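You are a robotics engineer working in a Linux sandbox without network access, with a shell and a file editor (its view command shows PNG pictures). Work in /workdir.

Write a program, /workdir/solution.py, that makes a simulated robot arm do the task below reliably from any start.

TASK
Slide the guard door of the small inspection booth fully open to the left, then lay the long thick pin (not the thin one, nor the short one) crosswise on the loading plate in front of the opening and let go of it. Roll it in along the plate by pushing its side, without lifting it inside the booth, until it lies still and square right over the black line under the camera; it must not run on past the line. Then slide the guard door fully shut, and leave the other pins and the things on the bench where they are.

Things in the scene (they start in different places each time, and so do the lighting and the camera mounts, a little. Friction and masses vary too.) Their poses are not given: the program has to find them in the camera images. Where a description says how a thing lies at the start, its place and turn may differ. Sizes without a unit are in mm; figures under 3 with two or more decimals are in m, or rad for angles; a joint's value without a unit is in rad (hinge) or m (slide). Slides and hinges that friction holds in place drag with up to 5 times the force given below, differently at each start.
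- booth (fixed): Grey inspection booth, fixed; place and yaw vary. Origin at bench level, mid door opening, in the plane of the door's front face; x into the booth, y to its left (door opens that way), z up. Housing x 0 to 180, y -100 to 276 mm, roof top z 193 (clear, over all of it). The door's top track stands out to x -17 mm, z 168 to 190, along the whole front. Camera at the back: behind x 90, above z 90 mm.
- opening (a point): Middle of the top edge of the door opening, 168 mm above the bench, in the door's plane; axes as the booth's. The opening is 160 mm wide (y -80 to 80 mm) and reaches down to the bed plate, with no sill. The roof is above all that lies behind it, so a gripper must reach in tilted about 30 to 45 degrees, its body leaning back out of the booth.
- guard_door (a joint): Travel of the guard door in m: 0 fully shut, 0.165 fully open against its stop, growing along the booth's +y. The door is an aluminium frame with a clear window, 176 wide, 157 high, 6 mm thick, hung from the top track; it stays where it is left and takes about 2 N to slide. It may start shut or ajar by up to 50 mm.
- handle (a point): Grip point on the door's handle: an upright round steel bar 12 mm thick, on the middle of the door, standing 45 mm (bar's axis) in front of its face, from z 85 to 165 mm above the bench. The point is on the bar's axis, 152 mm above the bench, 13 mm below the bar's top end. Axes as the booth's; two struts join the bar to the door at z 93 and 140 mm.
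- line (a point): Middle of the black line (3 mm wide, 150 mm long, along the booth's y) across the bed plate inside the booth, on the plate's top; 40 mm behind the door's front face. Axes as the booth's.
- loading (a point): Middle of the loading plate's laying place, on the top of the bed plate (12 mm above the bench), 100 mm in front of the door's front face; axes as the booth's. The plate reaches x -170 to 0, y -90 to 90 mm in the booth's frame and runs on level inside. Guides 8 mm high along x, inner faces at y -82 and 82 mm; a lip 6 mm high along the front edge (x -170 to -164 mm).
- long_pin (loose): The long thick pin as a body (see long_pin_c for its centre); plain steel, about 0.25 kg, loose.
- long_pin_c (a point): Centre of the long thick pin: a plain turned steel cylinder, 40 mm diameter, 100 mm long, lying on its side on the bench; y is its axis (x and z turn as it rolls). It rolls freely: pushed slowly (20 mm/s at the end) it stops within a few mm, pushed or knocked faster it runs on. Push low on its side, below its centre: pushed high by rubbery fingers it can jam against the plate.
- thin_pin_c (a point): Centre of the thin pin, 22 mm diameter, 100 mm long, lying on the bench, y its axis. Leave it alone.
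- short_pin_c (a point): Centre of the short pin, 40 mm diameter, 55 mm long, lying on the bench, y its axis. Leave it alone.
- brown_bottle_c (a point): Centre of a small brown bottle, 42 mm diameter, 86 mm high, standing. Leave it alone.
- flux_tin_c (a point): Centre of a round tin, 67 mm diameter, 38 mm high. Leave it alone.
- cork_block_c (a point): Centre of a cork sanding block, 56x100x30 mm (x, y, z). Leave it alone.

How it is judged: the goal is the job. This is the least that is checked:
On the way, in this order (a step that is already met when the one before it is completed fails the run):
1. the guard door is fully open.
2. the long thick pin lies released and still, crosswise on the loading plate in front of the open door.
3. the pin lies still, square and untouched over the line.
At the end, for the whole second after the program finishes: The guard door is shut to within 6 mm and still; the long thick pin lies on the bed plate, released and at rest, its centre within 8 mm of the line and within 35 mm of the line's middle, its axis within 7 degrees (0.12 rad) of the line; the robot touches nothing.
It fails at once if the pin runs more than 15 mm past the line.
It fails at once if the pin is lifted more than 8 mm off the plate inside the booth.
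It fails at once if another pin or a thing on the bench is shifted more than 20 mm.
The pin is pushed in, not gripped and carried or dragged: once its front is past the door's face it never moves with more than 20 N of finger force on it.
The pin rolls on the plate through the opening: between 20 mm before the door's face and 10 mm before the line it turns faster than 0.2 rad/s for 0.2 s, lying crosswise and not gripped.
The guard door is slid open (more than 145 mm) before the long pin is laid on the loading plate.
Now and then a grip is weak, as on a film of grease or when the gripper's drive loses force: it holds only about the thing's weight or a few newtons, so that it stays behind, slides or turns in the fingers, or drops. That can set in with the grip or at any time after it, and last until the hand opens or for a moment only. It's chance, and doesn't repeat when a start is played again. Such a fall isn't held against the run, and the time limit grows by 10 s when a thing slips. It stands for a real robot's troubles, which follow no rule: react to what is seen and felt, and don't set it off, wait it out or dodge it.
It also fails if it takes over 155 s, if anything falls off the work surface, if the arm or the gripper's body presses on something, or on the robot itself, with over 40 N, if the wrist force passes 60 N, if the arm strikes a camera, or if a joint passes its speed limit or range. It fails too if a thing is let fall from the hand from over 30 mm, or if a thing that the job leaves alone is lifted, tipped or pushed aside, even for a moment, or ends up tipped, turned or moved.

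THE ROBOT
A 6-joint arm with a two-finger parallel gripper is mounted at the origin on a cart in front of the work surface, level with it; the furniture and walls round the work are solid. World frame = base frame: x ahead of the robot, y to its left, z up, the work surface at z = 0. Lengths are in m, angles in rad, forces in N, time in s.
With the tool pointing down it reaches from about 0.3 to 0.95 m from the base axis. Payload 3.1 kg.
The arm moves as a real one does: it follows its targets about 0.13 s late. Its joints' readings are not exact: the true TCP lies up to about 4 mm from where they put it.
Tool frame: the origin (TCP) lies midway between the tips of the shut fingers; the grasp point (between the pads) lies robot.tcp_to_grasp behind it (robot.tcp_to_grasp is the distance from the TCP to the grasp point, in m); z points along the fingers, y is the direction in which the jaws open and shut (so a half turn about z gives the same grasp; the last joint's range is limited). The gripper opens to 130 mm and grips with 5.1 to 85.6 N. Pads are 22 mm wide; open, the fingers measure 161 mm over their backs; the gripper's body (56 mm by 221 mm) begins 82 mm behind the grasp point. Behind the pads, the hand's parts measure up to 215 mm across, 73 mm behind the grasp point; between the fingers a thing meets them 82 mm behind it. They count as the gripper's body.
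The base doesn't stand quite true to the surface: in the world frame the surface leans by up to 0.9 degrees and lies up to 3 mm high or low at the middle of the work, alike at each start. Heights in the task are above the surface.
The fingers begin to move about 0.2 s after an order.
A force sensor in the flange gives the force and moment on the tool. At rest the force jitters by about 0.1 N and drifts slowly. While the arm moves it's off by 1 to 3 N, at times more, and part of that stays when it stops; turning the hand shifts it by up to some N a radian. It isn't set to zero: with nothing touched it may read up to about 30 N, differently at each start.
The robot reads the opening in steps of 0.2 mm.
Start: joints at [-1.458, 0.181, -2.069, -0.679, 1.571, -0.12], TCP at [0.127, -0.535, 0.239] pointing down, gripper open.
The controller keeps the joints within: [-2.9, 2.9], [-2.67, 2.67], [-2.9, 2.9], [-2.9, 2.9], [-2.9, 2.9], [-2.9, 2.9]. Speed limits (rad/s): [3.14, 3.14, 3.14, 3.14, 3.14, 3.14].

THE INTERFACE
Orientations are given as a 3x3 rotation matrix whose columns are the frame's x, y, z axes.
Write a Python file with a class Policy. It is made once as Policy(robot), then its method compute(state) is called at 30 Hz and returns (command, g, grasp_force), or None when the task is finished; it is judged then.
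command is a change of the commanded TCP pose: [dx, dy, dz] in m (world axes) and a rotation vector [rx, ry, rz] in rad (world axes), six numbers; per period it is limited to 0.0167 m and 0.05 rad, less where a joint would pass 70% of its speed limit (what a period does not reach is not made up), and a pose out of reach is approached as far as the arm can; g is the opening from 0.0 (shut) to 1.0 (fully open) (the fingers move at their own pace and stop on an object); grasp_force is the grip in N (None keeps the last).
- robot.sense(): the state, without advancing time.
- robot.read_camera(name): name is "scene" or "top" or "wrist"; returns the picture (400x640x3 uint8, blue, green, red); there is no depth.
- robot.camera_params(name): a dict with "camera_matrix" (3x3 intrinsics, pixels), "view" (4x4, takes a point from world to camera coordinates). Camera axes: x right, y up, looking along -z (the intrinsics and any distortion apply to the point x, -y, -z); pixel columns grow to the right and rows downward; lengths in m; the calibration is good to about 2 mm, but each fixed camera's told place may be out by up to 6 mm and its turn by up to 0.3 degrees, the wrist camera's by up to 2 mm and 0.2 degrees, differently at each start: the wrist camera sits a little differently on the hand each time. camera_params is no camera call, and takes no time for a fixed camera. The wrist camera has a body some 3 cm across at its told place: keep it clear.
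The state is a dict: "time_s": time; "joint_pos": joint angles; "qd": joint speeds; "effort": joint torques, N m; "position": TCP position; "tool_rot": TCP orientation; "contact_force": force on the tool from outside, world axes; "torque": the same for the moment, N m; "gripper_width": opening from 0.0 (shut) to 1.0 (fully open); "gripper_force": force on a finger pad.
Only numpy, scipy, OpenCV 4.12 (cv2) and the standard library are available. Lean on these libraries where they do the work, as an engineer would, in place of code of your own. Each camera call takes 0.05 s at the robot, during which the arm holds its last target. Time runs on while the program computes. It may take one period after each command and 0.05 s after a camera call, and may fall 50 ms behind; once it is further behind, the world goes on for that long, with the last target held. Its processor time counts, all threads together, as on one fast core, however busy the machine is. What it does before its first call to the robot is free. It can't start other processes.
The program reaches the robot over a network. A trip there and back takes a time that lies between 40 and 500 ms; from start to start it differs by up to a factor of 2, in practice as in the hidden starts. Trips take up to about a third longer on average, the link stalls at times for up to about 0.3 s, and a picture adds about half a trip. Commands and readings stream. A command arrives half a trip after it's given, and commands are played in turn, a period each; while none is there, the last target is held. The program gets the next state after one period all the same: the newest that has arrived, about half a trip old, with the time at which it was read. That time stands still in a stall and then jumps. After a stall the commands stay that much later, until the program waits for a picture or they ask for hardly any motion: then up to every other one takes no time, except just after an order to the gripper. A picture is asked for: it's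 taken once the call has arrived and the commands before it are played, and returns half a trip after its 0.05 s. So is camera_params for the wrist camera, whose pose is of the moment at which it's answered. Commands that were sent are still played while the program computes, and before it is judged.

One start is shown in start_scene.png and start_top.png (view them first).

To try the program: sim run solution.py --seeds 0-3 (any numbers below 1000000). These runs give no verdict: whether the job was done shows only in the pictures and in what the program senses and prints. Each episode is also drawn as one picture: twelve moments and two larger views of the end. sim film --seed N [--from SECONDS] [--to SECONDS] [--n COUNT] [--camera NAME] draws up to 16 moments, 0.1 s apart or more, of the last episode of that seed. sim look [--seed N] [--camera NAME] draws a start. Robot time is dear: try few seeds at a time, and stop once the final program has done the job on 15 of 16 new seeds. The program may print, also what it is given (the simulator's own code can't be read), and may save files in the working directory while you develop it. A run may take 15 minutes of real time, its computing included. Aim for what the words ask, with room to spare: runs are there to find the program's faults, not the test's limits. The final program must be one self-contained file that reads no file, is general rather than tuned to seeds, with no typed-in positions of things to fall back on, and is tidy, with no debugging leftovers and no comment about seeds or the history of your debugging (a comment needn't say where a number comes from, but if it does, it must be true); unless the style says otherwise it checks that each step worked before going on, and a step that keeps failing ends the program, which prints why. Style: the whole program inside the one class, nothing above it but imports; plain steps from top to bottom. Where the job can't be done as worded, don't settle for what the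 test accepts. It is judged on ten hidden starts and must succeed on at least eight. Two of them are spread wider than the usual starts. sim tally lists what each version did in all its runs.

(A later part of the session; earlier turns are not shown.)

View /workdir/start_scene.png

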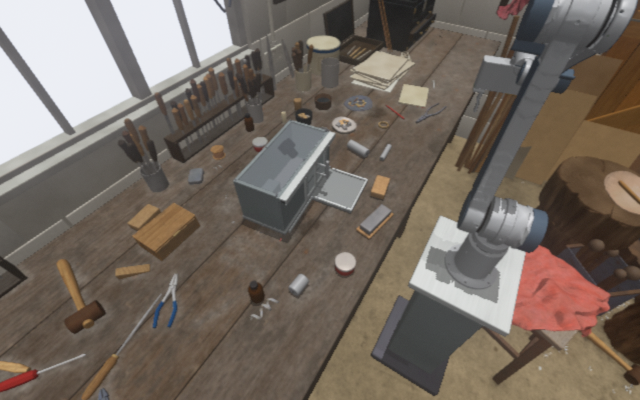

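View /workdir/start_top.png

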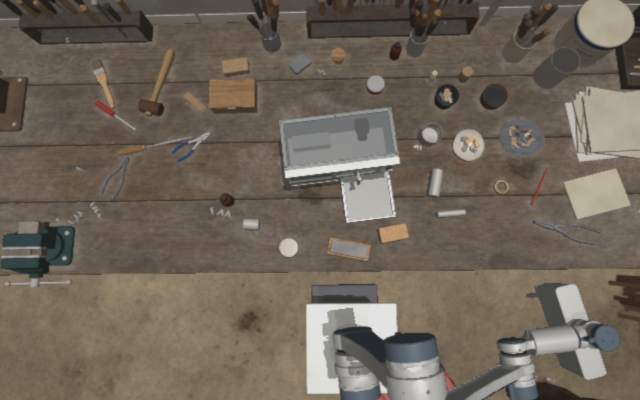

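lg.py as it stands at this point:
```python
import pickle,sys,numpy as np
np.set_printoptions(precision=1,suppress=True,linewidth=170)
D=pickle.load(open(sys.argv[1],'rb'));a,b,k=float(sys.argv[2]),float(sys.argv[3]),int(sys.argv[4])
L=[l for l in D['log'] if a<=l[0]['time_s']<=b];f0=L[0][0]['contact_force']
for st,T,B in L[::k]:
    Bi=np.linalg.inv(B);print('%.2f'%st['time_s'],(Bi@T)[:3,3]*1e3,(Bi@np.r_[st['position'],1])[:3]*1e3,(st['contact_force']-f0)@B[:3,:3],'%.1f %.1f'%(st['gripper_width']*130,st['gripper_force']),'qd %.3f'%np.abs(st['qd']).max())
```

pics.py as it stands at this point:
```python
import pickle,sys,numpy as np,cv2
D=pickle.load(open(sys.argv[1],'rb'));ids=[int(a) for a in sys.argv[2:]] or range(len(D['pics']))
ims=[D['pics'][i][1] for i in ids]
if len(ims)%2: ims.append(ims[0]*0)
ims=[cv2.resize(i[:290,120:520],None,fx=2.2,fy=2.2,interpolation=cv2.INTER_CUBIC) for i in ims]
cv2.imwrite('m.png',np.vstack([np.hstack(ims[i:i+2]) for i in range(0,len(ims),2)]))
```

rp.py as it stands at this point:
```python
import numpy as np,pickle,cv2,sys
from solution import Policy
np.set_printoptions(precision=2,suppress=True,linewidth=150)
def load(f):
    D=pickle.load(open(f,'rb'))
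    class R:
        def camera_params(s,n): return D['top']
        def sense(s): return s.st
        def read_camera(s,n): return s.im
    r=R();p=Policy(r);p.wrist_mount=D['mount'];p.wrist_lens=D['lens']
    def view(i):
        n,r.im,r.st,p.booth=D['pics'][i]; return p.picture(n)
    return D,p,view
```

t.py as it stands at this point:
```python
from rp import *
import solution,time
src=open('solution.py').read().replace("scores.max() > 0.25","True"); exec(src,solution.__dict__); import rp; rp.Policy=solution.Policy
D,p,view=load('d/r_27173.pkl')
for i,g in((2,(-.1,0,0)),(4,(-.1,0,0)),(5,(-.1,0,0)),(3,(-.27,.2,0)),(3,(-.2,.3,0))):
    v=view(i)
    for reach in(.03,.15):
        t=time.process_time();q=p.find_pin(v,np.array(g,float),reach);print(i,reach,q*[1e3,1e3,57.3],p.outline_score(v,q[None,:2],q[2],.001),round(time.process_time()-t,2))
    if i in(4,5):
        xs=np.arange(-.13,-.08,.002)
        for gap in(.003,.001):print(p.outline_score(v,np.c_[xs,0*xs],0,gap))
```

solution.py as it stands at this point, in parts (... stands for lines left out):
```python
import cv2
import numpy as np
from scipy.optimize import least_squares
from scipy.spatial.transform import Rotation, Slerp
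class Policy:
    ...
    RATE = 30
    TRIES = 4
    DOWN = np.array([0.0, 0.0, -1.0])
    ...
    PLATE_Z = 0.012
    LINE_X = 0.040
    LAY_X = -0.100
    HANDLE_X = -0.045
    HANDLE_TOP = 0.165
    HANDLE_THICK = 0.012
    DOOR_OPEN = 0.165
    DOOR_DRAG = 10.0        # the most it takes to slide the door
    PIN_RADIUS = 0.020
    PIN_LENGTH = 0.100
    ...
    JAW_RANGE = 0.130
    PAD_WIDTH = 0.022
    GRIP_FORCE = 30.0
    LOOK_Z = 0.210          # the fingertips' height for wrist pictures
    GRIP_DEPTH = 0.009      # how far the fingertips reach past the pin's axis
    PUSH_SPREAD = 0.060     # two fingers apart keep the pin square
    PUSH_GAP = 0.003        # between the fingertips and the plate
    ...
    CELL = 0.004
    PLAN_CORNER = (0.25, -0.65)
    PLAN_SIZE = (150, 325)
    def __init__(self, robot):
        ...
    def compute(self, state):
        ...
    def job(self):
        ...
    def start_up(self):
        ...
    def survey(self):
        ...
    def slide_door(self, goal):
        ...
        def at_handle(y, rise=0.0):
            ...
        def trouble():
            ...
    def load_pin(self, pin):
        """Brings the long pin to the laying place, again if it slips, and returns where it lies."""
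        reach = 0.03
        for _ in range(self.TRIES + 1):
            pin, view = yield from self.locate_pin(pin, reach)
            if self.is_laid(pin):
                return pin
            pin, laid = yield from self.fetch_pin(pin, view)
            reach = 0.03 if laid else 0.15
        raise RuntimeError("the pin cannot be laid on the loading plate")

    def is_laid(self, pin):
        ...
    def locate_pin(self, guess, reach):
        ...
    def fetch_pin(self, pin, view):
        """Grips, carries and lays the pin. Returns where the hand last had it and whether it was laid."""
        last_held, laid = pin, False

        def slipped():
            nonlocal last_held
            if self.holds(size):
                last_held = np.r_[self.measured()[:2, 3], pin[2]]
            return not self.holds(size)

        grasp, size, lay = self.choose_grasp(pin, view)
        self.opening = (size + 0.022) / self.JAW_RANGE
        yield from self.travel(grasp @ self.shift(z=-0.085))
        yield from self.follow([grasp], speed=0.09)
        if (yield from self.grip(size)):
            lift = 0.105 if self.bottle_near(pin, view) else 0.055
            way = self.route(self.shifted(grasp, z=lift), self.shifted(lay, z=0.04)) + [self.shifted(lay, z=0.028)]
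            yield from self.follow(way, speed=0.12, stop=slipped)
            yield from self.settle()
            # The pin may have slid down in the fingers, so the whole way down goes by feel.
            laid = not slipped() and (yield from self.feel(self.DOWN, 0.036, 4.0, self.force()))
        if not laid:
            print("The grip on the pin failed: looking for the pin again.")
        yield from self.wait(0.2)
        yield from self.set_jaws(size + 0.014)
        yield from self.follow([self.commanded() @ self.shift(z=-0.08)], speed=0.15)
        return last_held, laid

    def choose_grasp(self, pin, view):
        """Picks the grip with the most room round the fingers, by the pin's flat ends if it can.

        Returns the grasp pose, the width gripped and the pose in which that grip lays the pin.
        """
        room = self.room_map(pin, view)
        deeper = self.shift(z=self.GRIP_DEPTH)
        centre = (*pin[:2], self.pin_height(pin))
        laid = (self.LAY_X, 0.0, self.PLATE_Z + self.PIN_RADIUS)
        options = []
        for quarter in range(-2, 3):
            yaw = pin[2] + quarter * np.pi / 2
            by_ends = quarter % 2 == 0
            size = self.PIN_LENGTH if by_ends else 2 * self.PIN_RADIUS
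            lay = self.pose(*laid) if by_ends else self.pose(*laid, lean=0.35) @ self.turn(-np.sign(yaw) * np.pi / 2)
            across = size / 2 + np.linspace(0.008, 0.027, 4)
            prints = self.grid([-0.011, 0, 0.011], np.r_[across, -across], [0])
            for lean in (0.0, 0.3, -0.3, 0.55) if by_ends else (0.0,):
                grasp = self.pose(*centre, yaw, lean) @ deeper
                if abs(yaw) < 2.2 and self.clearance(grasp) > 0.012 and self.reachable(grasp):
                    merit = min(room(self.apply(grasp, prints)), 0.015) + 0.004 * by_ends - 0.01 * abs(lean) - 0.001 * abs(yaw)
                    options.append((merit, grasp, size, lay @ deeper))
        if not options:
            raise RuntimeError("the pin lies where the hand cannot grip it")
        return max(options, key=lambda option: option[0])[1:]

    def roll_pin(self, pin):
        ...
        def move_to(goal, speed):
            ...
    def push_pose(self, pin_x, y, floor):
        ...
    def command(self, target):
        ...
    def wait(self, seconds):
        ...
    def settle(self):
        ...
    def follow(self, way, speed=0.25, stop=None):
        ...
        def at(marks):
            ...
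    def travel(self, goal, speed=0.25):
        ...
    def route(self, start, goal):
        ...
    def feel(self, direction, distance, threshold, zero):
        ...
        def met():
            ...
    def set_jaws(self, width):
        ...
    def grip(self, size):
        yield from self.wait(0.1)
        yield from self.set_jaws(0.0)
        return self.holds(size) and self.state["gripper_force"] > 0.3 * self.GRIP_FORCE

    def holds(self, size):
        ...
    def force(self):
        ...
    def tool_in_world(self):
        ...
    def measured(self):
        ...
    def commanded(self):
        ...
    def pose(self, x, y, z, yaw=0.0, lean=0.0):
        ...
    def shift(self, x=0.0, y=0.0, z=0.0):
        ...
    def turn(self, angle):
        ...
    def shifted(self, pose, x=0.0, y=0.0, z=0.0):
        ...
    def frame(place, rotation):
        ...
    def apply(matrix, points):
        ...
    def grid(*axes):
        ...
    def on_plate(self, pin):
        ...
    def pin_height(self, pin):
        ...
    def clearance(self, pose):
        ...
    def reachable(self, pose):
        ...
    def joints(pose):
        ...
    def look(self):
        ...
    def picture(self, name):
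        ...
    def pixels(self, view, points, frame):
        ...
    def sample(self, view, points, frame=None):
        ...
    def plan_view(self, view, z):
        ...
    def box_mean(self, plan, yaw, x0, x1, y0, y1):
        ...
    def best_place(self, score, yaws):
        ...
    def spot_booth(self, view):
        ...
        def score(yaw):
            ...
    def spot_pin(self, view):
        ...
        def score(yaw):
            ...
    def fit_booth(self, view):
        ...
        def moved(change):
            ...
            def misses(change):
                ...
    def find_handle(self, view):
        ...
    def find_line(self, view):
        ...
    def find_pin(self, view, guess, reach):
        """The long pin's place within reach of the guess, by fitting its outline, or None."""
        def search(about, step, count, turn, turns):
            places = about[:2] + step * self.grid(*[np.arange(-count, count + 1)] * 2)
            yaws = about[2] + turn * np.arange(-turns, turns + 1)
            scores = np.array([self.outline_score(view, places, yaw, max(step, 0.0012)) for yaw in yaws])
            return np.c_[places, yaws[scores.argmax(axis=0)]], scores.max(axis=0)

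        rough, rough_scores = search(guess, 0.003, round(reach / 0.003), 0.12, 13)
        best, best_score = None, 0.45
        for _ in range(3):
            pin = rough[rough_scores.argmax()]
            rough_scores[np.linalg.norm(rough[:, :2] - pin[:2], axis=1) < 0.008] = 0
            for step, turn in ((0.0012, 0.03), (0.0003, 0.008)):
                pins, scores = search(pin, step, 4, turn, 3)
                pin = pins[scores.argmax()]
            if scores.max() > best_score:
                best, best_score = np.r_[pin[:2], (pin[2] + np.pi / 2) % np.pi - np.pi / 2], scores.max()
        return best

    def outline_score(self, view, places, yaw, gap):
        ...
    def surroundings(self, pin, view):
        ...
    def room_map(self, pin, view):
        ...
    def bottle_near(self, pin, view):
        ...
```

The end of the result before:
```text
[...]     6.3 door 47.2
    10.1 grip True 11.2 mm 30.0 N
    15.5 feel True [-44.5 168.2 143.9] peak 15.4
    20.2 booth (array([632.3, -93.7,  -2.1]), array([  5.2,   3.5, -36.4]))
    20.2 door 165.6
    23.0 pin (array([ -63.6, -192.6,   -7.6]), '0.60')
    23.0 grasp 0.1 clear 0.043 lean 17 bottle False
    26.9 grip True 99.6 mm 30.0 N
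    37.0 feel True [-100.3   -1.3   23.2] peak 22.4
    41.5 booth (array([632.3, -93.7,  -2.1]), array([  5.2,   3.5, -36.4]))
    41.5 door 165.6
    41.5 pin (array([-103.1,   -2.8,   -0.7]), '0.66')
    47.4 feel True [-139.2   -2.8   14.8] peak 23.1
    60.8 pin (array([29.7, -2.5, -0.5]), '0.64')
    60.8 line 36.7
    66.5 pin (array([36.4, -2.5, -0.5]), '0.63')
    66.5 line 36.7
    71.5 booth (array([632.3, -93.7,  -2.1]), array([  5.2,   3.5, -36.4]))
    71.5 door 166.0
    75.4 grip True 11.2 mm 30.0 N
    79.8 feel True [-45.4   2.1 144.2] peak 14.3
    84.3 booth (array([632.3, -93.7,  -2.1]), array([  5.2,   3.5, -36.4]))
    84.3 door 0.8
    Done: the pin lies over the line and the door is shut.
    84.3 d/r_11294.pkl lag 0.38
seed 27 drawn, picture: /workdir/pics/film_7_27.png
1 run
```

```bash
cd /workdir; python3 lg.py d/r_40822.pkl 26.2 29 3;  python3 lg.py d/r_11294.pkl 29.5 39 8; python3 pics.py d/r_40822.pkl 3 4 7 9
```

View /workdir/m.png

View /workdir/pics/film_7_27.png

```text
26.25 [-124.9 -374.6   11. ] [-125.2 -375.    11.1] [0. 0. 0.] 99.6 30.0 qd 0.002
26.35 [-124.9 -374.6   11. ] [-125.2 -375.    11.1] [-0.2  0.2  0.5] 99.6 30.0 qd 0.002
26.44 [-124.9 -374.6   11.1] [-125.1 -374.9   11.1] [-0.4 -0.3  1.5] 99.6 6.7 qd 0.002
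26.52 [-124.9 -374.6   12.7] [-125.1 -374.9   11.1] [-0.4 -0.2  1.6] 99.6 6.4 qd 0.003
26.59 [-124.9 -374.6   17.9] [-125.1 -374.9   11.1] [-0.8 -0.   1.5] 99.6 6.4 qd 0.003
26.59 [-124.9 -374.6   27.3] [-125.1 -374.9   11.1] [-0.8 -0.   1.5] 99.6 6.4 qd 0.003
26.84 [-124.9 -374.6   38.9] [-125.1 -374.9   11.1] [-0.9 -0.3  1.8] 99.6 6.4 qd 0.001
26.95 [-124.9 -374.6   50.9] [-125.1 -374.9   11.1] [-1.   0.1  1.5] 99.6 6.4 qd 0.001
27.05 [-124.9 -374.6   62.8] [-125.  -374.9   11.1] [-0.7 -0.3  1.5] 99.6 6.4 qd 0.000
27.12 [-124.4 -365.9   65.9] [-125.1 -374.9   11.1] [-0.6 -0.2  1.2] 99.6 6.4 qd 0.005
27.23 [-123.6 -353.9   65.8] [-124.9 -373.6   13.9] [ 0.6 -0.8 -1.7] 99.6 6.4 qd 0.162
27.35 [-122.8 -342.    65.7] [-125.8 -373.    22.6] [ 1.  -0.2 -0.4] 99.8 6.4 qd 0.279
27.44 [-122.  -330.1   65.6] [-125.9 -373.2   32.8] [-1.4 -0.4 -0.5] 99.6 6.4 qd 0.320
27.54 [-121.7 -326.1   65.6] [-125.4 -373.9   45.2] [-0.1 -0.2  0. ] 71.8 0.0 qd 0.348
27.65 [-121.7 -326.1   65.6] [-126.1 -374.4   57.9] [ 0.7 -0.4  1.4] 13.3 0.0 qd 0.270
27.75 [-121.7 -326.1   65.6] [-124.7 -371.4   65.6] [ 0.8 -1.2  2.5] 1.7 0.0 qd 0.441
27.84 [-121.7 -326.1   65.6] [-124.4 -361.3   66.2] [ 0.6 -0.8 -0.7] 0.4 0.0 qd 0.556
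27.93 [-121.7 -326.1   65.6] [-124.  -350.2   65.9] [ 0.6 -1.4  0.7] 0.4 0.0 qd 0.588
28.05 [-121.7 -326.1   65.6] [-122.9 -336.3   65.8] [-0.5 -0.3  1.7] 0.4 0.0 qd 0.545
28.13 [-121.7 -326.1   65.6] [-120.9 -327.1   65.6] [1.  2.3 1.6] 0.4 0.0 qd 0.186
28.24 [-121.7 -326.1   65.6] [-121.  -325.8   65.7] [-0.1  0.4  1.5] 0.4 0.0 qd 0.034
28.35 [-121.7 -326.1   65.6] [-121.3 -325.9   65.7] [0.  0.1 1.8] 0.4 0.0 qd 0.009
28.45 [-121.7 -326.1   65.6] [-121.4 -325.9   65.7] [ 0.2 -0.2  1.3] 0.4 0.0 qd 0.004
28.55 [-121.7 -326.1   65.6] [-121.5 -325.9   65.7] [0.1 0.2 1.4] 0.4 0.0 qd 0.002
28.63 [-121.7 -326.1   65.6] [-121.5 -325.9   65.6] [-0.3  0.2  1.1] 0.4 0.0 qd 0.001
28.73 [-121.7 -326.1   65.6] [-121.6 -325.9   65.6] [-0.2  0.4  1.3] 0.4 0.0 qd 0.001
28.84 [-121.7 -326.1   65.6] [-121.6 -325.9   65.7] [-0.3  0.3  1.2] 0.4 0.0 qd 0.001
28.94 [-121.7 -326.1   65.6] [-121.6 -325.9   65.7] [-0.3  0.2  1.4] 0.4 0.0 qd 0.000
29.51 [-100.     0.    51.1] [-94.6 -34.3  63.2] [0. 0. 0.] 99.6 30.0 qd 0.286
29.74 [-100.    0.   51.] [-100.    -7.2   62.6] [-2.2  0.6  0.6] 99.6 30.0 qd 0.175
30.04 [-100.    0.   51.] [-99.4  -1.3  52.8] [-1.7 -0.4 -0.1] 99.6 30.0 qd 0.048
30.28 [-100.    0.   51.] [-100.1   -1.3   51.4] [-1.2 -0.6 -0.8] 99.6 30.0 qd 0.005
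30.57 [-100.     0.    50.1] [-100.5   -1.3   51.1] [-1.6 -0.5 -0.4] 99.6 30.0 qd 0.001
30.83 [-100.     0.    48.7] [-100.6   -1.3   51. ] [-1.5 -0.5 -0.7] 99.6 30.0 qd 0.003
31.09 [-100.     0.    47.3] [-100.6   -1.3   50.2] [-1.9  0.1 -0.8] 99.6 30.0 qd 0.014
31.37 [-100.     0.    45.9] [-100.6   -1.2   48.8] [-1.7 -0.3 -0.5] 99.6 30.0 qd 0.016
31.61 [-100.    -0.    44.5] [-100.6   -1.2   47.5] [-2.  -0.4 -0.1] 99.6 30.0 qd 0.017
31.90 [-100.     0.    43.1] [-100.6   -1.2   46. ] [-2.2 -0.3  0.8] 99.6 30.0 qd 0.017
32.17 [-100.    -0.    41.7] [-100.6   -1.2   44.7] [-2.5 -0.4  0.7] 99.6 30.0 qd 0.017
32.42 [-100.     0.    40.3] [-100.6   -1.3   43.3] [-2.3 -0.7 -0.1] 99.6 30.0 qd 0.017
32.71 [-100.     0.    38.9] [-100.6   -1.3   41.8] [-2.  -0.7 -0.1] 99.6 30.0 qd 0.016
32.92 [-100.     0.    37.5] [-100.6   -1.3   40.7] [-2.1 -0.3  0.2] 99.6 30.0 qd 0.017
33.23 [-100.    -0.    36.1] [-100.6   -1.3   39.1] [-2.  -0.1 -0.3] 99.6 30.0 qd 0.014
33.50 [-100.     0.    34.7] [-100.6   -1.3   38.4] [-2.1  0.2 -0.5] 99.6 30.0 qd 0.015
33.77 [-100.     0.    33.3] [-100.6   -1.3   37. ] [-1.5  0.2 -0.3] 99.6 30.0 qd 0.017
34.04 [-100.    0.   32.] [-100.6   -1.2   35.6] [-2.4 -0.4  0.3] 99.6 30.0 qd 0.017
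34.30 [-100.    -0.    30.6] [-100.6   -1.2   34.2] [-2.2  0.2  0.2] 99.6 30.0 qd 0.017
34.57 [-100.     0.    29.2] [-100.6   -1.2   32.8] [-1.7  0.1  0.2] 99.6 30.0 qd 0.018
34.83 [-100.    -0.    27.8] [-100.6   -1.2   31.5] [-1.6 -0.4  0.3] 99.6 30.0 qd 0.016
35.09 [-100.     0.    26.4] [-100.6   -1.2   30.1] [-1.3  0.5 -0.6] 99.6 30.0 qd 0.016
35.37 [-100.    0.   25.] [-100.6   -1.2   28.6] [-1.4 -0.  -0.2] 99.6 30.0 qd 0.016
35.61 [-100.     0.    23.6] [-100.6   -1.2   27.4] [-1.  -0.3  0. ] 99.6 30.0 qd 0.016
35.90 [-100.     0.    22.2] [-100.6   -1.3   25.9] [-0.7  0.6 -0.1] 99.6 30.0 qd 0.016
36.16 [-100.    -0.    20.8] [-100.6   -1.2   24.5] [-0.9  0.9  0.3] 99.6 30.0 qd 0.016
36.43 [-100.     0.    19.4] [-100.4   -1.3   23.2] [-1.5  0.4  2.1] 99.6 30.0 qd 0.158
36.67 [-100.    0.   21.] [-99.9  -1.3  23. ] [-7.2  0.4 14.7] 99.6 29.9 qd 0.029
36.97 [-100.     0.    23.2] [-98.8  -1.3  22.7] [-8.2  0.  20.8] 99.6 29.9 qd 0.019
37.24 [-100.     0.    23.2] [-98.4  -1.4  22.5] [-9.2  0.4 24.1] 99.6 30.0 qd 0.001
37.49 [-100.     0.    23.2] [-99.4  -1.2  22.7] [ 1.4 -1.8  5.8] 99.6 30.0 qd 0.050
37.77 [-100.     0.    23.2] [-100.7   -1.    22.7] [ 0.3 -0.9  4. ] 99.6 30.0 qd 0.012
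38.03 [-100.     0.    23.2] [-101.1   -1.6   22.8] [-1.  -0.7  3.4] 113.9 0.0 qd 0.003
38.29 [-100.     0.    24.2] [-101.    -1.6   23. ] [-1.  -1.1  3.4] 114.1 0.0 qd 0.001
38.57 [-100.     0.    46.8] [-101.    -1.6   23. ] [-0.9 -1.1  3.5] 114.1 0.0 qd 0.001
38.81 [-100.     0.    83.9] [-101.3   -1.5   23.9] [-1.  -0.3  3.1] 114.1 0.0 qd 0.073
```

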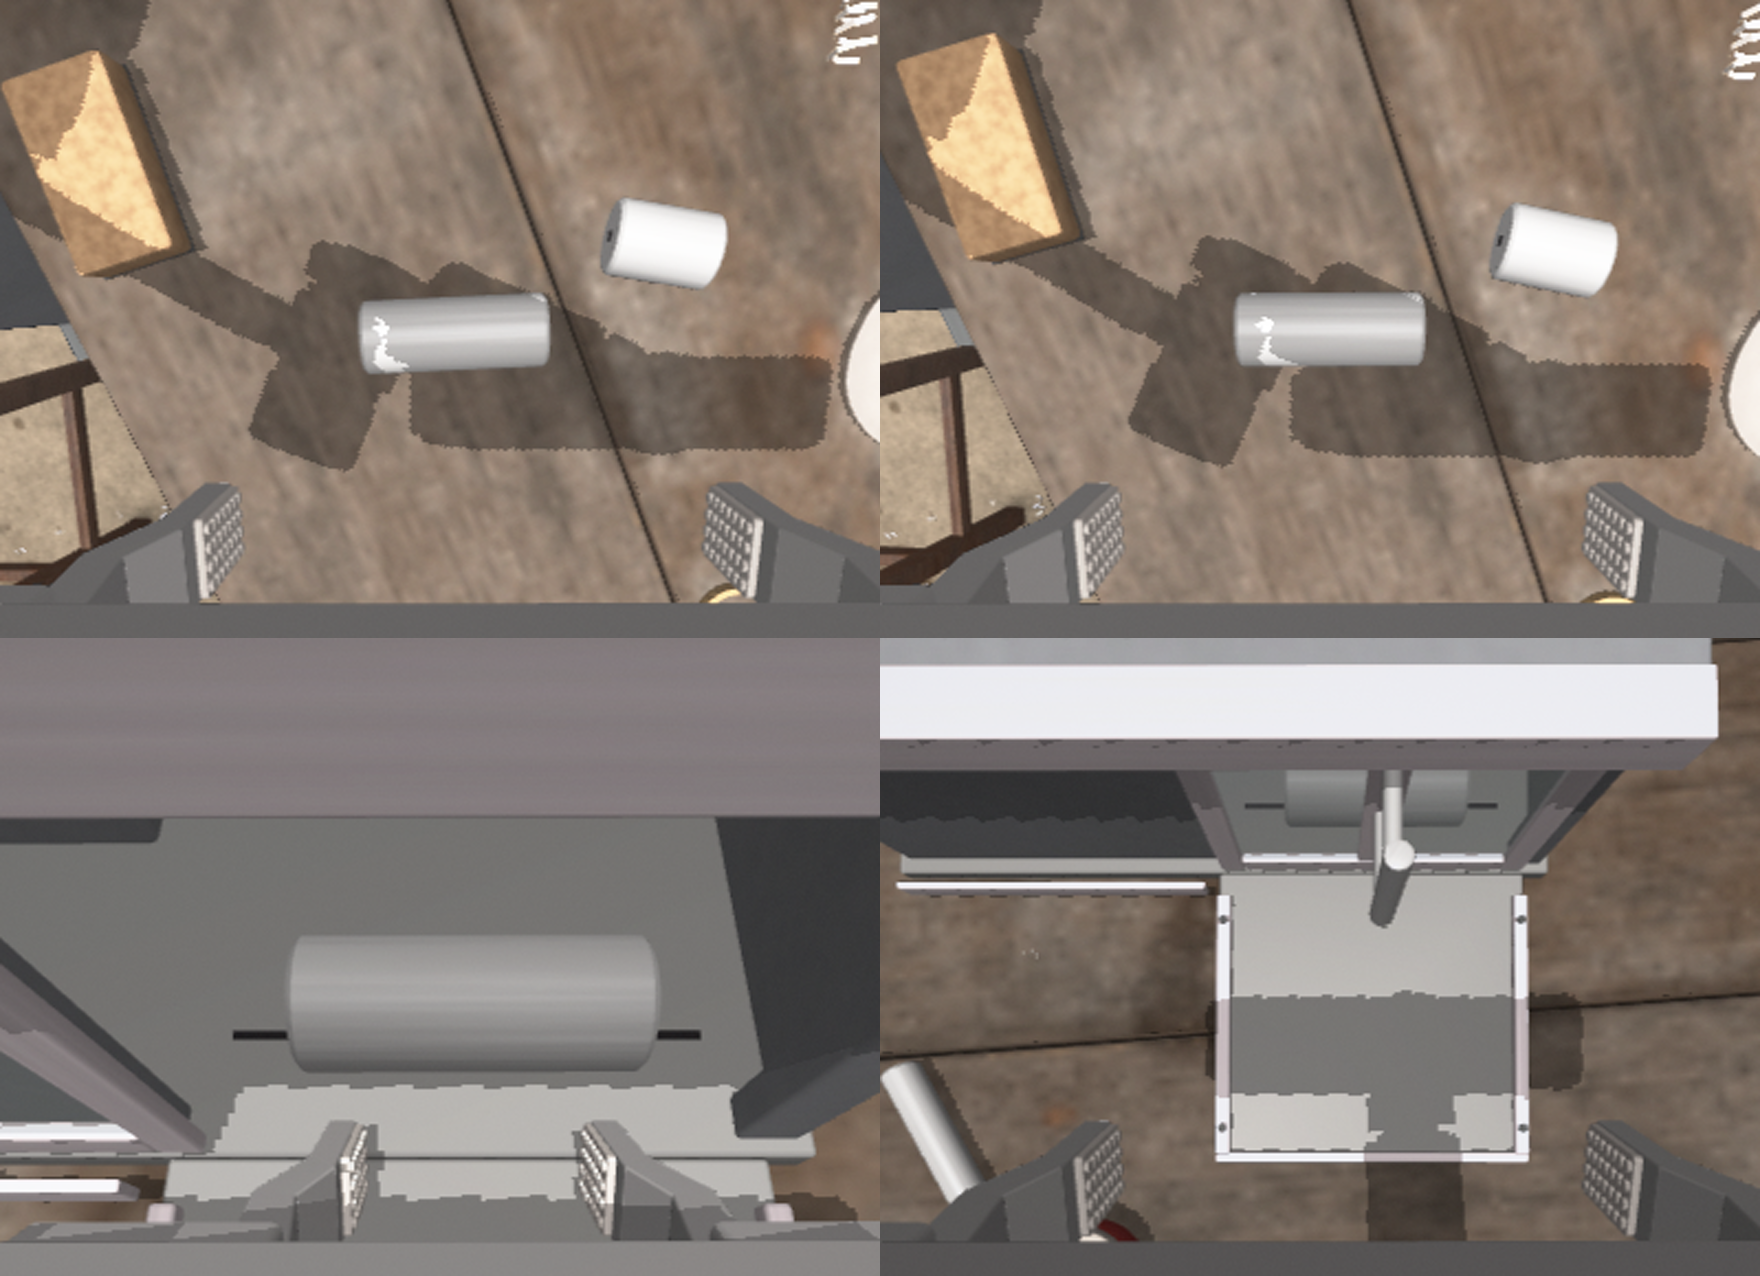

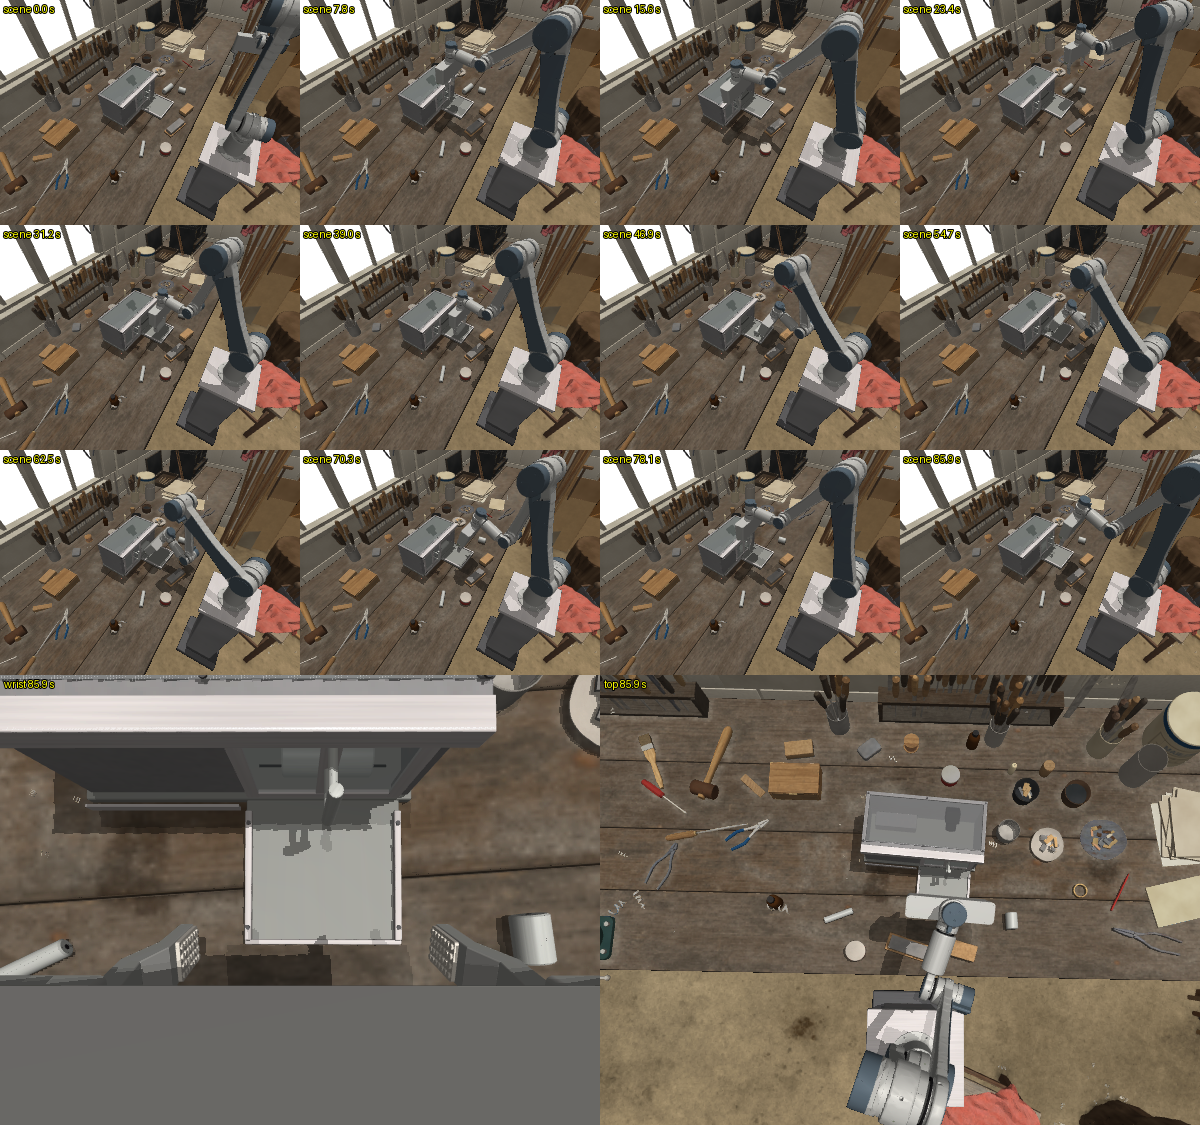

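```bash
cd /workdir; python3 - <<'E'
s=open('solution.py').read()
def rep(a,b):
    global s
    assert a in s,a; s=s.replace(a,b)
rep("""        if (yield from self.grip(size)):
            lift =""","""        if (yield from self.grip(size)):
            yield from self.follow([self.shifted(grasp, z=0.005)], speed=0.03)
            yield from self.settle()
        if self.holds_firmly(size):
            lift =""")
rep("""        return self.holds(size) and self.state["gripper_force"] > 0.3 * self.GRIP_FORCE
""","""        return self.holds_firmly(size)

    def holds_firmly(self, size):
        return self.holds(size) and self.state["gripper_force"] > 0.6 * self.GRIP_FORCE
""")
open('solution.py','w').write(s)
E
cat > t.py <<'E'
from rp import *
import solution,time,glob
src=open('solution.py').read().replace("None, 0.45","None, 0.0"); exec(src,solution.__dict__); import rp; rp.Policy=solution.Policy
for f,i,gs in(('d/r_40822.pkl',3,[(0,-.4,0),(-.25,-.22,0)]),('d/r_11294.pkl',3,[(-.17,-.28,0)]),('d/r_11294.pkl',2,[(-.1,0,0),(-.1,-.03,0)]),('d/r_40822.pkl',2,[(-.1,0,0),(-.15,.3,0)])):
    D,p,view=load(f);v=view(i)
    for g in gs:
      for reach in (.06,.15):
        q=p.find_pin(v,np.array(g,float),reach);print(f,i,g,reach,q*[1e3,1e3,57.3],p.outline_score(v,q[None,:2],q[2],.0012))
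E
python3 t.py
cat solution.py wrap.txt | sed 's/+ 0.004 \* by_ends/- 0.05 * by_ends/' > dev.py; sim run dev.py --seeds 16
```

```text
d/r_40822.pkl 3 (0, -0.4, 0) 0.06 [ -25.2  -355.9    64.06] [0.36]
d/r_40822.pkl 3 (0, -0.4, 0) 0.15 [-124.8  -374.8    73.92] [0.67]
d/r_40822.pkl 3 (-0.25, -0.22, 0) 0.06 [-265.9  -235.9     7.79] [0.36]
d/r_40822.pkl 3 (-0.25, -0.22, 0) 0.15 [-124.9  -374.5    73.92] [0.67]
d/r_11294.pkl 3 (-0.17, -0.28, 0) 0.06 [-143.6  -235.6   -82.05] [0.4]
d/r_11294.pkl 3 (-0.17, -0.28, 0) 0.15 [ -63.5  -192.7    -7.33] [0.61]
d/r_11294.pkl 2 (-0.1, 0, 0) 0.06 [-55.3  -66.   -53.29] [0.44]
d/r_11294.pkl 2 (-0.1, 0, 0) 0.15 [ 29.3  -28.2  -46.41] [0.51]
d/r_11294.pkl 2 (-0.1, -0.03, 0) 0.06 [-55.   -66.6  -52.49] [0.45]
d/r_11294.pkl 2 (-0.1, -0.03, 0) 0.15 [ 29.3  -28.2  -46.41] [0.51]
d/r_40822.pkl 2 (-0.1, 0, 0) 0.06 [-151.    -25.2    -0.34] [0.48]
d/r_40822.pkl 2 (-0.1, 0, 0) 0.15 [ 49.1  -15.   -20.63] [0.48]
d/r_40822.pkl 2 (-0.15, 0.3, 0) 0.06 [-126.3   310.2    -2.18] [0.41]
d/r_40822.pkl 2 (-0.15, 0.3, 0) 0.15 [-155.1   394.2   -82.05] [0.46]
seed 16: ran (87.35 s, 2.59 s of it while the program computed)
  peaks (forces smoothed over 0.04 s; joint_speed as a share of its limit): {'wrist_N': 29.86, 'joint_speed': 0.35}
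  printed:
    6.1 booth (array([651.4, -85.2,  -1.6]), array([  4.9,   5.5, -34.1]))
    6.1 door 31.6
    9.9 grip True 11.2 mm 30.0 N
    14.2 feel True [-44.9 166.5 144. ] peak 13.9
    18.8 booth (array([651.4, -85.2,  -1.6]), array([  4.9,   5.5, -34.1]))
    18.8 door 165.2
    21.3 pin (array([ -82.3, -208.3,  -39.3]), '0.62')
    21.3 grasp 0.04 clear 0.044 lean 0 bottle False
    25.9 grip True 39.4 mm 30.0 N
    37.2 feel True [-97.3  -1.   23.4] peak 25.2
    42.5 booth (array([651.4, -85.2,  -1.6]), array([  4.9,   5.5, -34.1]))
    42.5 door 166.0
    42.5 pin (array([-98.8,   2.1,   0.3]), '0.69')
    48.8 feel True [-134.9    2.    13.7] peak 23.6
    61.9 pin (array([27.6,  1.2,  0. ]), '0.64')
    61.9 line 37.0
    67.8 pin (array([37. ,  1.5,  0.3]), '0.64')
    67.8 line 36.8
    72.8 booth (array([651.4, -85.2,  -1.6]), array([  4.9,   5.5, -34.1]))
    72.8 door 165.6
    76.7 grip True 11.2 mm 30.0 N
    81.3 feel True [-45.1   0.4 144.2] peak 12.4
    85.7 booth (array([651.4, -85.2,  -1.6]), array([  4.9,   5.5, -34.1]))
    85.7 door -0.0
    Done: the pin lies over the line and the door is shut.
    85.7 d/r_19197.pkl lag 0.37
seed 16 drawn, picture: /workdir/pics/film_8_16.png
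1 run
```

```bash
cd /workdir; python3 - <<'E'
s=open('solution.py').read()
def rep(a,b):
    global s
    assert a in s,a; s=s.replace(a,b)
rep("best, best_score = None, 0.45","best, best_score = None, 0.43 + 0.7 * reach         # a wide search meets more look-alikes")
open('solution.py','w').write(s)
E
cat > drop.txt <<'E'
Spyed=Policy
class Policy(Spyed):
    n=0
    def compute(s,st):
        c=super().compute(st)
        if c is not None and s.n<12 and (s.n or (s.holds(.1) and s.opening==0 and abs(s.commanded()[1,3])<DROPY)):
            s.n+=1; return c[0],.85,c[2]
        return c
E
(cat solution.py wrap.txt drop.txt; echo DROPY=.2) > dev.py; sim run dev.py --seeds 45
(cat solution.py wrap.txt drop.txt; echo DROPY=.09) > dev.py; sim run dev.py --seeds 20
```

```text
seed 45: ran (114.09 s, 5.09 s of it while the program computed)
  peaks (forces smoothed over 0.04 s; joint_speed as a share of its limit): {'wrist_N': 32.6, 'joint_speed': 0.34}
  printed:
    7.1 booth (array([650.9,  24.5,  -1.4]), array([ 4.6,  4.3, 40.5]))
    7.1 door 26.0
    11.2 grip True 11.2 mm 30.0 N
    17.1 feel True [-44.8 166.4 144.1] peak 14.6
    22.4 booth (array([650.9,  24.5,  -1.4]), array([ 4.6,  4.3, 40.5]))
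    22.4 door 164.4
    26.0 pin (array([-208.1,  393.7,    3.8]), '0.58')
    26.0 grasp 0.1 clear 0.156 lean 0 bottle True
    29.9 grip True 99.8 mm 29.9 N
    The grip on the pin failed: looking for the pin again.
    40.8 pin (array([-147.2,  183.1,    3.4]), '0.64')
    40.8 grasp 0.1 clear 0.017 lean 0 bottle False
    47.0 grip True 99.6 mm 30.0 N
    60.5 feel True [-99.7   0.   23. ] peak 28.2
    65.4 booth (array([650.9,  24.5,  -1.4]), array([ 4.6,  4.3, 40.5]))
    65.4 door 165.2
    65.4 pin (array([-100.5,   -0.7,   -0.1]), '0.57')
    72.3 feel True [-136.6   -0.7   14.6] peak 20.4
    85.9 pin (array([27.3, -0.4,  0. ]), '0.55')
    85.9 line 36.9
    92.2 pin (array([39. , -0.4,  0. ]), '0.55')
    92.2 line 36.8
    97.5 booth (array([650.9,  24.5,  -1.4]), array([ 4.6,  4.3, 40.5]))
    97.5 door 165.2
    101.8 grip True 11.2 mm 30.0 N
    107.3 feel True [-45.1   0.3 144. ] peak 13.5
    112.3 booth (array([650.9,  24.5,  -1.4]), array([ 4.6,  4.3, 40.5]))
    112.3 door 0.4
    Done: the pin lies over the line and the door is shut.
    112.3 d/r_28219.pkl lag 0.52
seed 45 drawn, picture: /workdir/pics/film_9_45.png
1 run
seed 20: ran (102.58 s, 5.26 s of it while the program computed)
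  peaks (forces smoothed over 0.04 s; joint_speed as a share of its limit): {'wrist_N': 27.13, 'joint_speed': 0.34}
  printed:
    6.3 booth (array([648.8, -12.9,  -0.2]), array([ 6.1,  4.4, -5. ]))
    6.3 door 20.8
    9.9 grip True 11.2 mm 30.0 N
    14.7 feel True [-44.6 166.4 143.8] peak 10.7
    19.3 booth (array([648.8, -12.9,  -0.2]), array([ 6.1,  4.4, -5. ]))
    19.3 door 164.4
    22.4 pin (array([-235.3, -292.5,   37. ]), '0.59')
    22.4 grasp 0.1 clear 0.209 lean 0 bottle False
    26.1 grip True 99.6 mm 30.0 N
    The grip on the pin failed: looking for the pin again.
    35.6 booth (array([648.8, -12.9,  -0.2]), array([ 6.1,  4.4, -5. ]))
    35.6 door 165.6
    35.6 pin (array([-124.3,  -70.1,    6.9]), '0.54')
    35.6 grasp 0.1 clear 0.025 lean 0 bottle False
    41.8 grip True 102.5 mm 29.4 N
    53.2 feel True [-99.8   0.   18.7] peak 18.9
    57.6 booth (array([648.8, -12.9,  -0.2]), array([ 6.1,  4.4, -5. ]))
    57.6 door 165.2
    57.6 pin (array([-99.7,  -0.1,   0.5]), '0.65')
    63.9 feel True [-135.8   -0.2   13.2] peak 22.0
    77.0 pin (array([27.3, -0.1,  0.5]), '0.72')
    77.0 line 37.0
    83.0 pin (array([37.6, -0.1, -0.3]), '0.71')
    83.0 line 36.8
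    88.1 booth (array([648.8, -12.9,  -0.2]), array([ 6.1,  4.4, -5. ]))
    88.1 door 165.2
    92.0 grip True 11.2 mm 30.0 N
    96.6 feel True [-45.2   0.4 144.3] peak 11.3
    100.9 booth (array([648.8, -12.9,  -0.2]), array([ 6.1,  4.4, -5. ]))
    100.9 door -0.0
    Done: the pin lies over the line and the door is shut.
    100.9 d/r_22345.pkl lag 0.38
seed 20 drawn, picture: /workdir/pics/film_10_20.png
1 run
```

```bash
cd /workdir; python3 pics.py d/r_28219.pkl 3 4 6 7; cp m.png m2.png; python3 pics.py d/r_22345.pkl 4 5
```

View /workdir/m2.png

View /workdir/m.png

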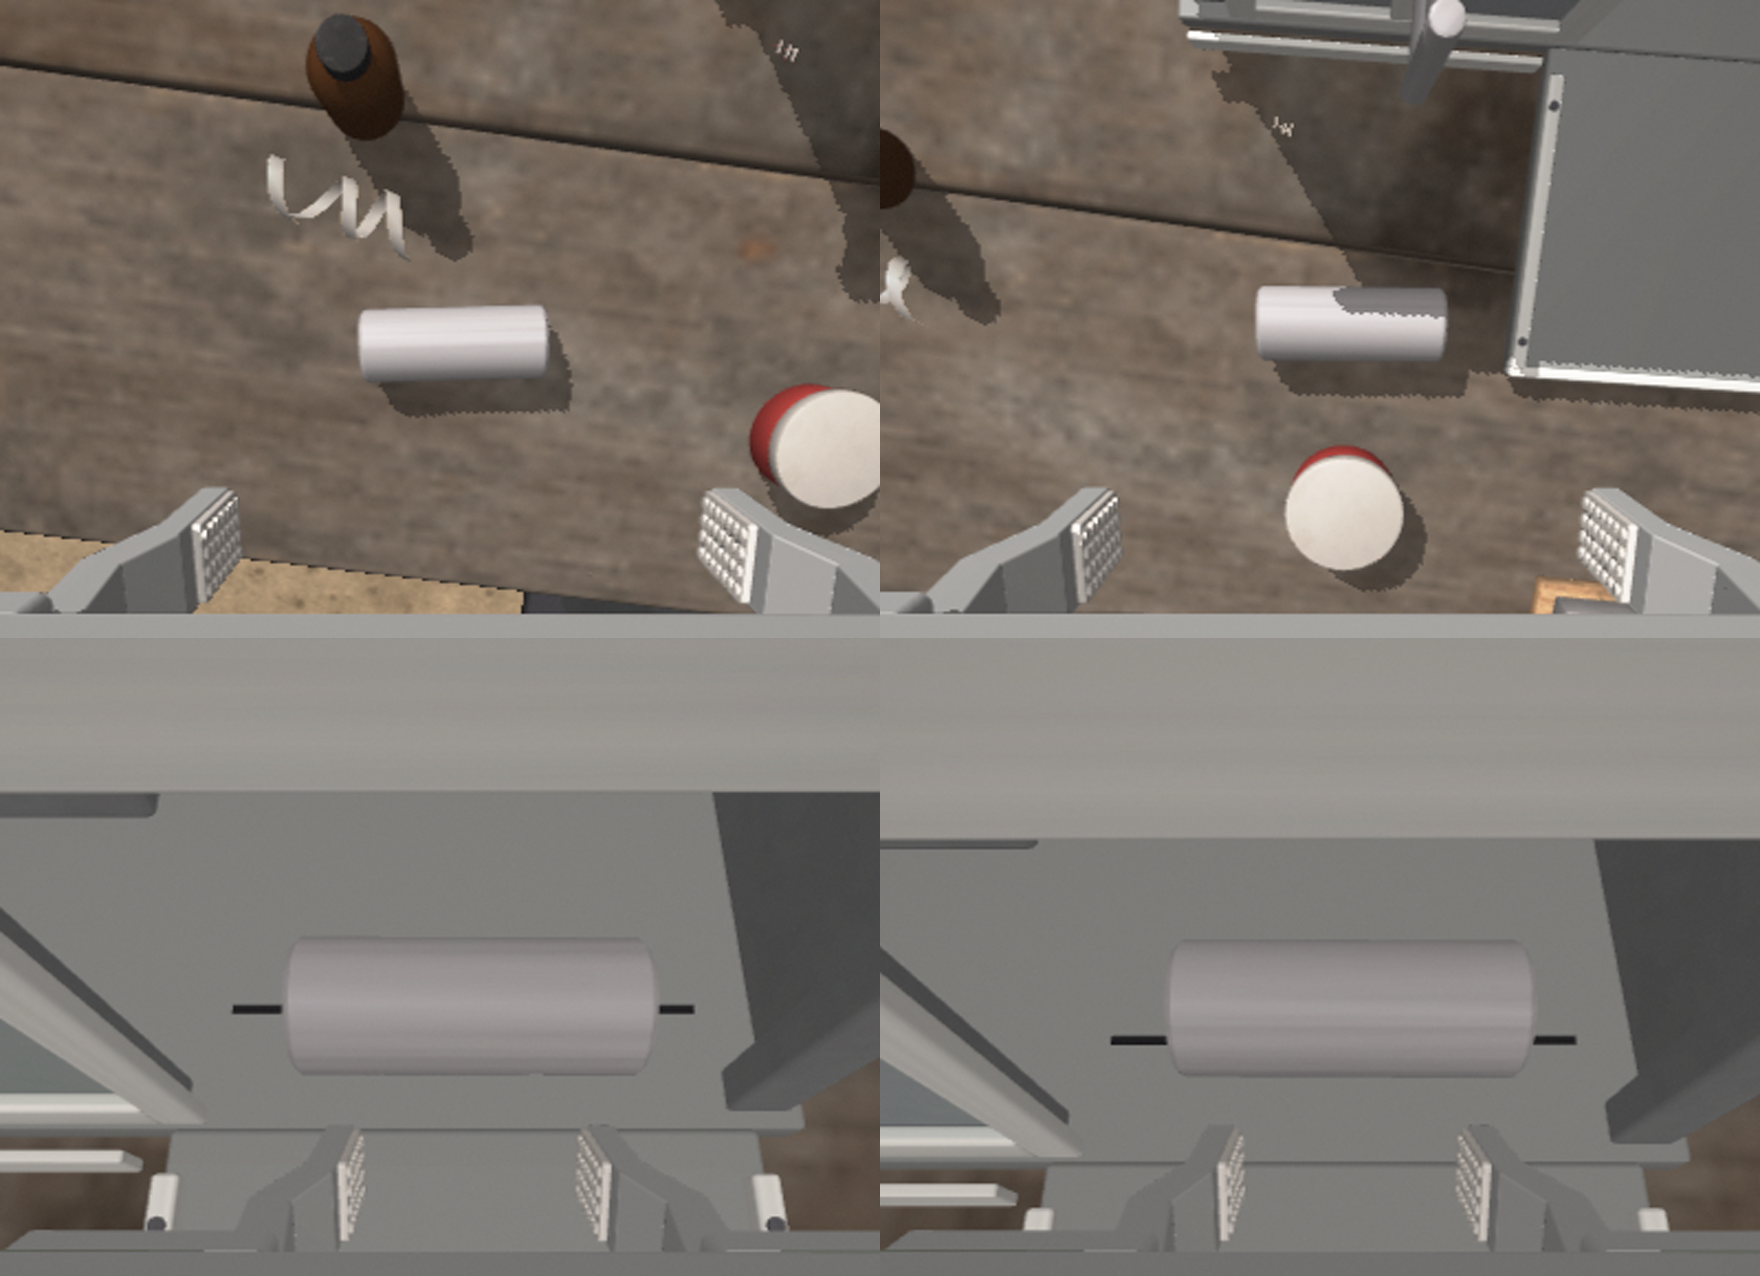

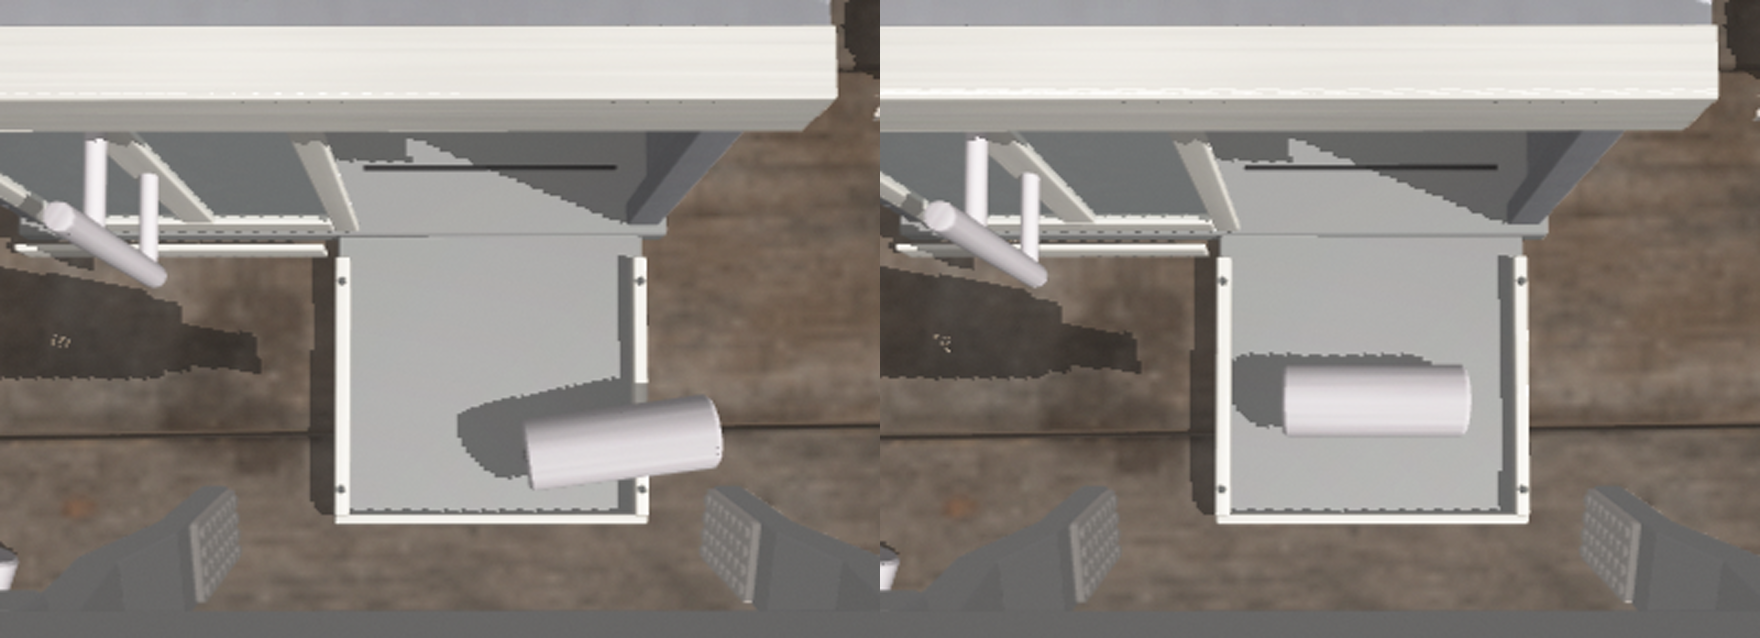

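```bash
cd /workdir; python3 - <<'E'
s=open('solution.py').read()
s=s.replace("0.43 + 0.7 * reach        ","0.37 + reach        ").replace("0.03 if laid else 0.15","0.03 if laid else 0.11")
open('solution.py','w').write(s)
E
cat > t.py <<'E'
from rp import *
import solution,time,glob,rp
def handle(self,view,mode):
        angles = np.linspace(0, 2 * np.pi, 24, endpoint=False)
        ring = np.c_[np.cos(angles), np.sin(angles), 0 * angles]
        tops = self.grid(self.HANDLE_X + np.arange(-0.003, 0.0031, 0.0005), np.arange(-0.01, 0.175, 0.0004), [self.HANDLE_TOP])
        inner, outer = (self.sample(view, tops[:, None] + radius * ring) for radius in (0.0052, 0.0068))
        if mode==0: scores = np.tanh((inner - outer)[...,0] / 0.3).mean(axis=1)
        else:
            bar=tops[:,None]-np.linspace(.01,.075,12)[:,None]*(0,0,1)
            sight=self.apply(np.linalg.inv(self.booth),view['eye'])-tops
            side=np.cross(sight,(0,0,1));side=(side/np.linalg.norm(side,axis=1,keepdims=True))[:,None]
            ch=[inner-outer]+[self.sample(view,bar+s*.0051*side)-self.sample(view,bar+s*.0069*side) for s in(1,-1)]
            c=np.linalg.norm(np.hstack(ch),axis=2)
            scores=np.exp(np.log(c/(c+.15)+.05).mean(1))
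        y=tops[scores.argmax(),1]
        return np.array([y*1e3,scores.max(),scores[abs(tops[:,1]-y)>.004].max()])
for f in sorted(glob.glob('d/r_*.pkl')):
    D,p,view=load(f)
    for i,pic in enumerate(D['pics']):
        if pic[0]!='wrist':continue
        v=view(i);P=p.measured()[:3,3]
        if abs(P[0]+.15)<.02 and abs(P[1]-.02)<.02:
            p.booth=D['log'][-1][2]
            if i<3 or i==len(D['pics'])-1:print(f,i,handle(p,v,0),handle(p,v,1))
E
python3 t.py
cat > t2.py <<'E'
from rp import *
import solution,time,glob,rp
src=open('solution.py').read()
for g in('0.0012','0.0007','0.0005'):
  exec(src.replace("max(step, 0.0012)","max(step, %s)"%g),solution.__dict__); rp.Policy=solution.Policy
  print(g)
  for f in sorted(glob.glob('d/r_*.pkl')):
    D,p,view=load(f);o=[]
    for i,pic in enumerate(D['pics']):
        v=view(i);P=p.measured()[:3,3]
        if pic[0]=='wrist' and P[2]<.04:
            q=p.find_pin(v,np.array([.035,0,0]),.02);o+=[(q[0]-p.find_line(v))*1e3,(q[0]-P[0])*1e3,q[2]*57.3,p.outline_score(v,q[None,:2],q[2],float(g))[0]]
    print(f,np.array(o))
E
python3 t2.py
```

```text
d/r_11294.pkl 1 [47.2   0.84  0.27] [46.8   0.53  0.35]
d/r_11294.pkl 2 [165.6    0.98   0.42] [165.6    0.79   0.49]
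d/r_11294.pkl 8 [0.8  0.84 0.28] [0.8  0.49 0.32]
d/r_19197.pkl 1 [31.6   0.86  0.22] [31.6   0.57  0.33]
d/r_19197.pkl 2 [165.2    0.98   0.49] [165.2    0.77   0.47]
d/r_19197.pkl 8 [-0.    0.82  0.37] [-0.    0.63  0.38]
d/r_22345.pkl 1 [20.8   0.55  0.35] [20.8   0.57  0.43]
d/r_22345.pkl 2 [164.4    0.69   0.37] [164.8    0.65   0.44]
d/r_22345.pkl 9 [-0.    0.53  0.36] [-0.    0.52  0.44]
d/r_27173.pkl 1 [6.8  0.89 0.26] [6.8  0.67 0.35]
d/r_27173.pkl 2 [164.8    0.97   0.34] [164.8    0.74   0.44]
d/r_27173.pkl 8 [165.2    0.97   0.36] [165.6    0.74   0.43]
d/r_28219.pkl 1 [26.    0.83  0.32] [25.6   0.67  0.37]
d/r_28219.pkl 2 [164.4    0.94   0.37] [164.4    0.73   0.45]
d/r_28219.pkl 9 [0.4  0.83 0.33] [-0.    0.64  0.32]
d/r_40822.pkl 1 [29.2   0.81  0.31] [28.8   0.66  0.42]
d/r_40822.pkl 2 [164.4    0.92   0.43] [164.4    0.75   0.52]
d/r_40822.pkl 9 [-0.    0.65  0.37] [-0.    0.69  0.35]
0.0012
d/r_11294.pkl [-7.1  43.19 -0.46  0.66 -0.23 43.04 -0.92  0.65]
d/r_19197.pkl [-10.12  40.39   0.92   0.66   0.29  41.21   0.46   0.66]
d/r_22345.pkl [-9.81 40.79  0.46  0.74  0.86 41.53 -0.34  0.74]
d/r_27173.pkl [-9.37 26.33 -0.92  0.66 -0.31 26.49 -0.46  0.71]
d/r_28219.pkl [-9.1  41.39  0.    0.58  2.08 42.82  0.    0.58]
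d/r_40822.pkl [-8.66 41.99 -0.46  0.69  0.65 42.67  1.26  0.72]
0.0007
d/r_11294.pkl [-7.4  42.89  0.    0.59 -0.23 43.04 -0.46  0.58]
d/r_19197.pkl [-9.52 40.99  0.    0.6  -0.31 40.61  0.    0.6 ]
d/r_22345.pkl [-9.21 41.39  0.    0.68  1.16 41.83 -0.8   0.68]
d/r_27173.pkl [-9.37 26.33  0.    0.56 -0.61 26.19 -0.46  0.64]
d/r_28219.pkl [-8.5  41.99 -0.46  0.52  1.18 41.92 -0.46  0.51]
d/r_40822.pkl [-8.36 42.29 -0.46  0.64  0.65 42.67  0.8   0.66]
0.0005
d/r_11294.pkl [-7.4  42.89  0.    0.54 -0.23 43.04  0.    0.52]
d/r_19197.pkl [-9.52 40.99  0.46  0.55 -0.31 40.61  0.    0.55]
d/r_22345.pkl [-9.21 41.39  0.    0.63  1.16 41.83 -0.8   0.63]
d/r_27173.pkl [-9.37 26.33  0.    0.5  -0.61 26.19 -0.46  0.59]
d/r_28219.pkl [-8.5  41.99 -0.46  0.47  0.88 41.62 -0.46  0.47]
d/r_40822.pkl [-8.36 42.29 -0.46  0.59  0.65 42.67  0.8   0.61]
```

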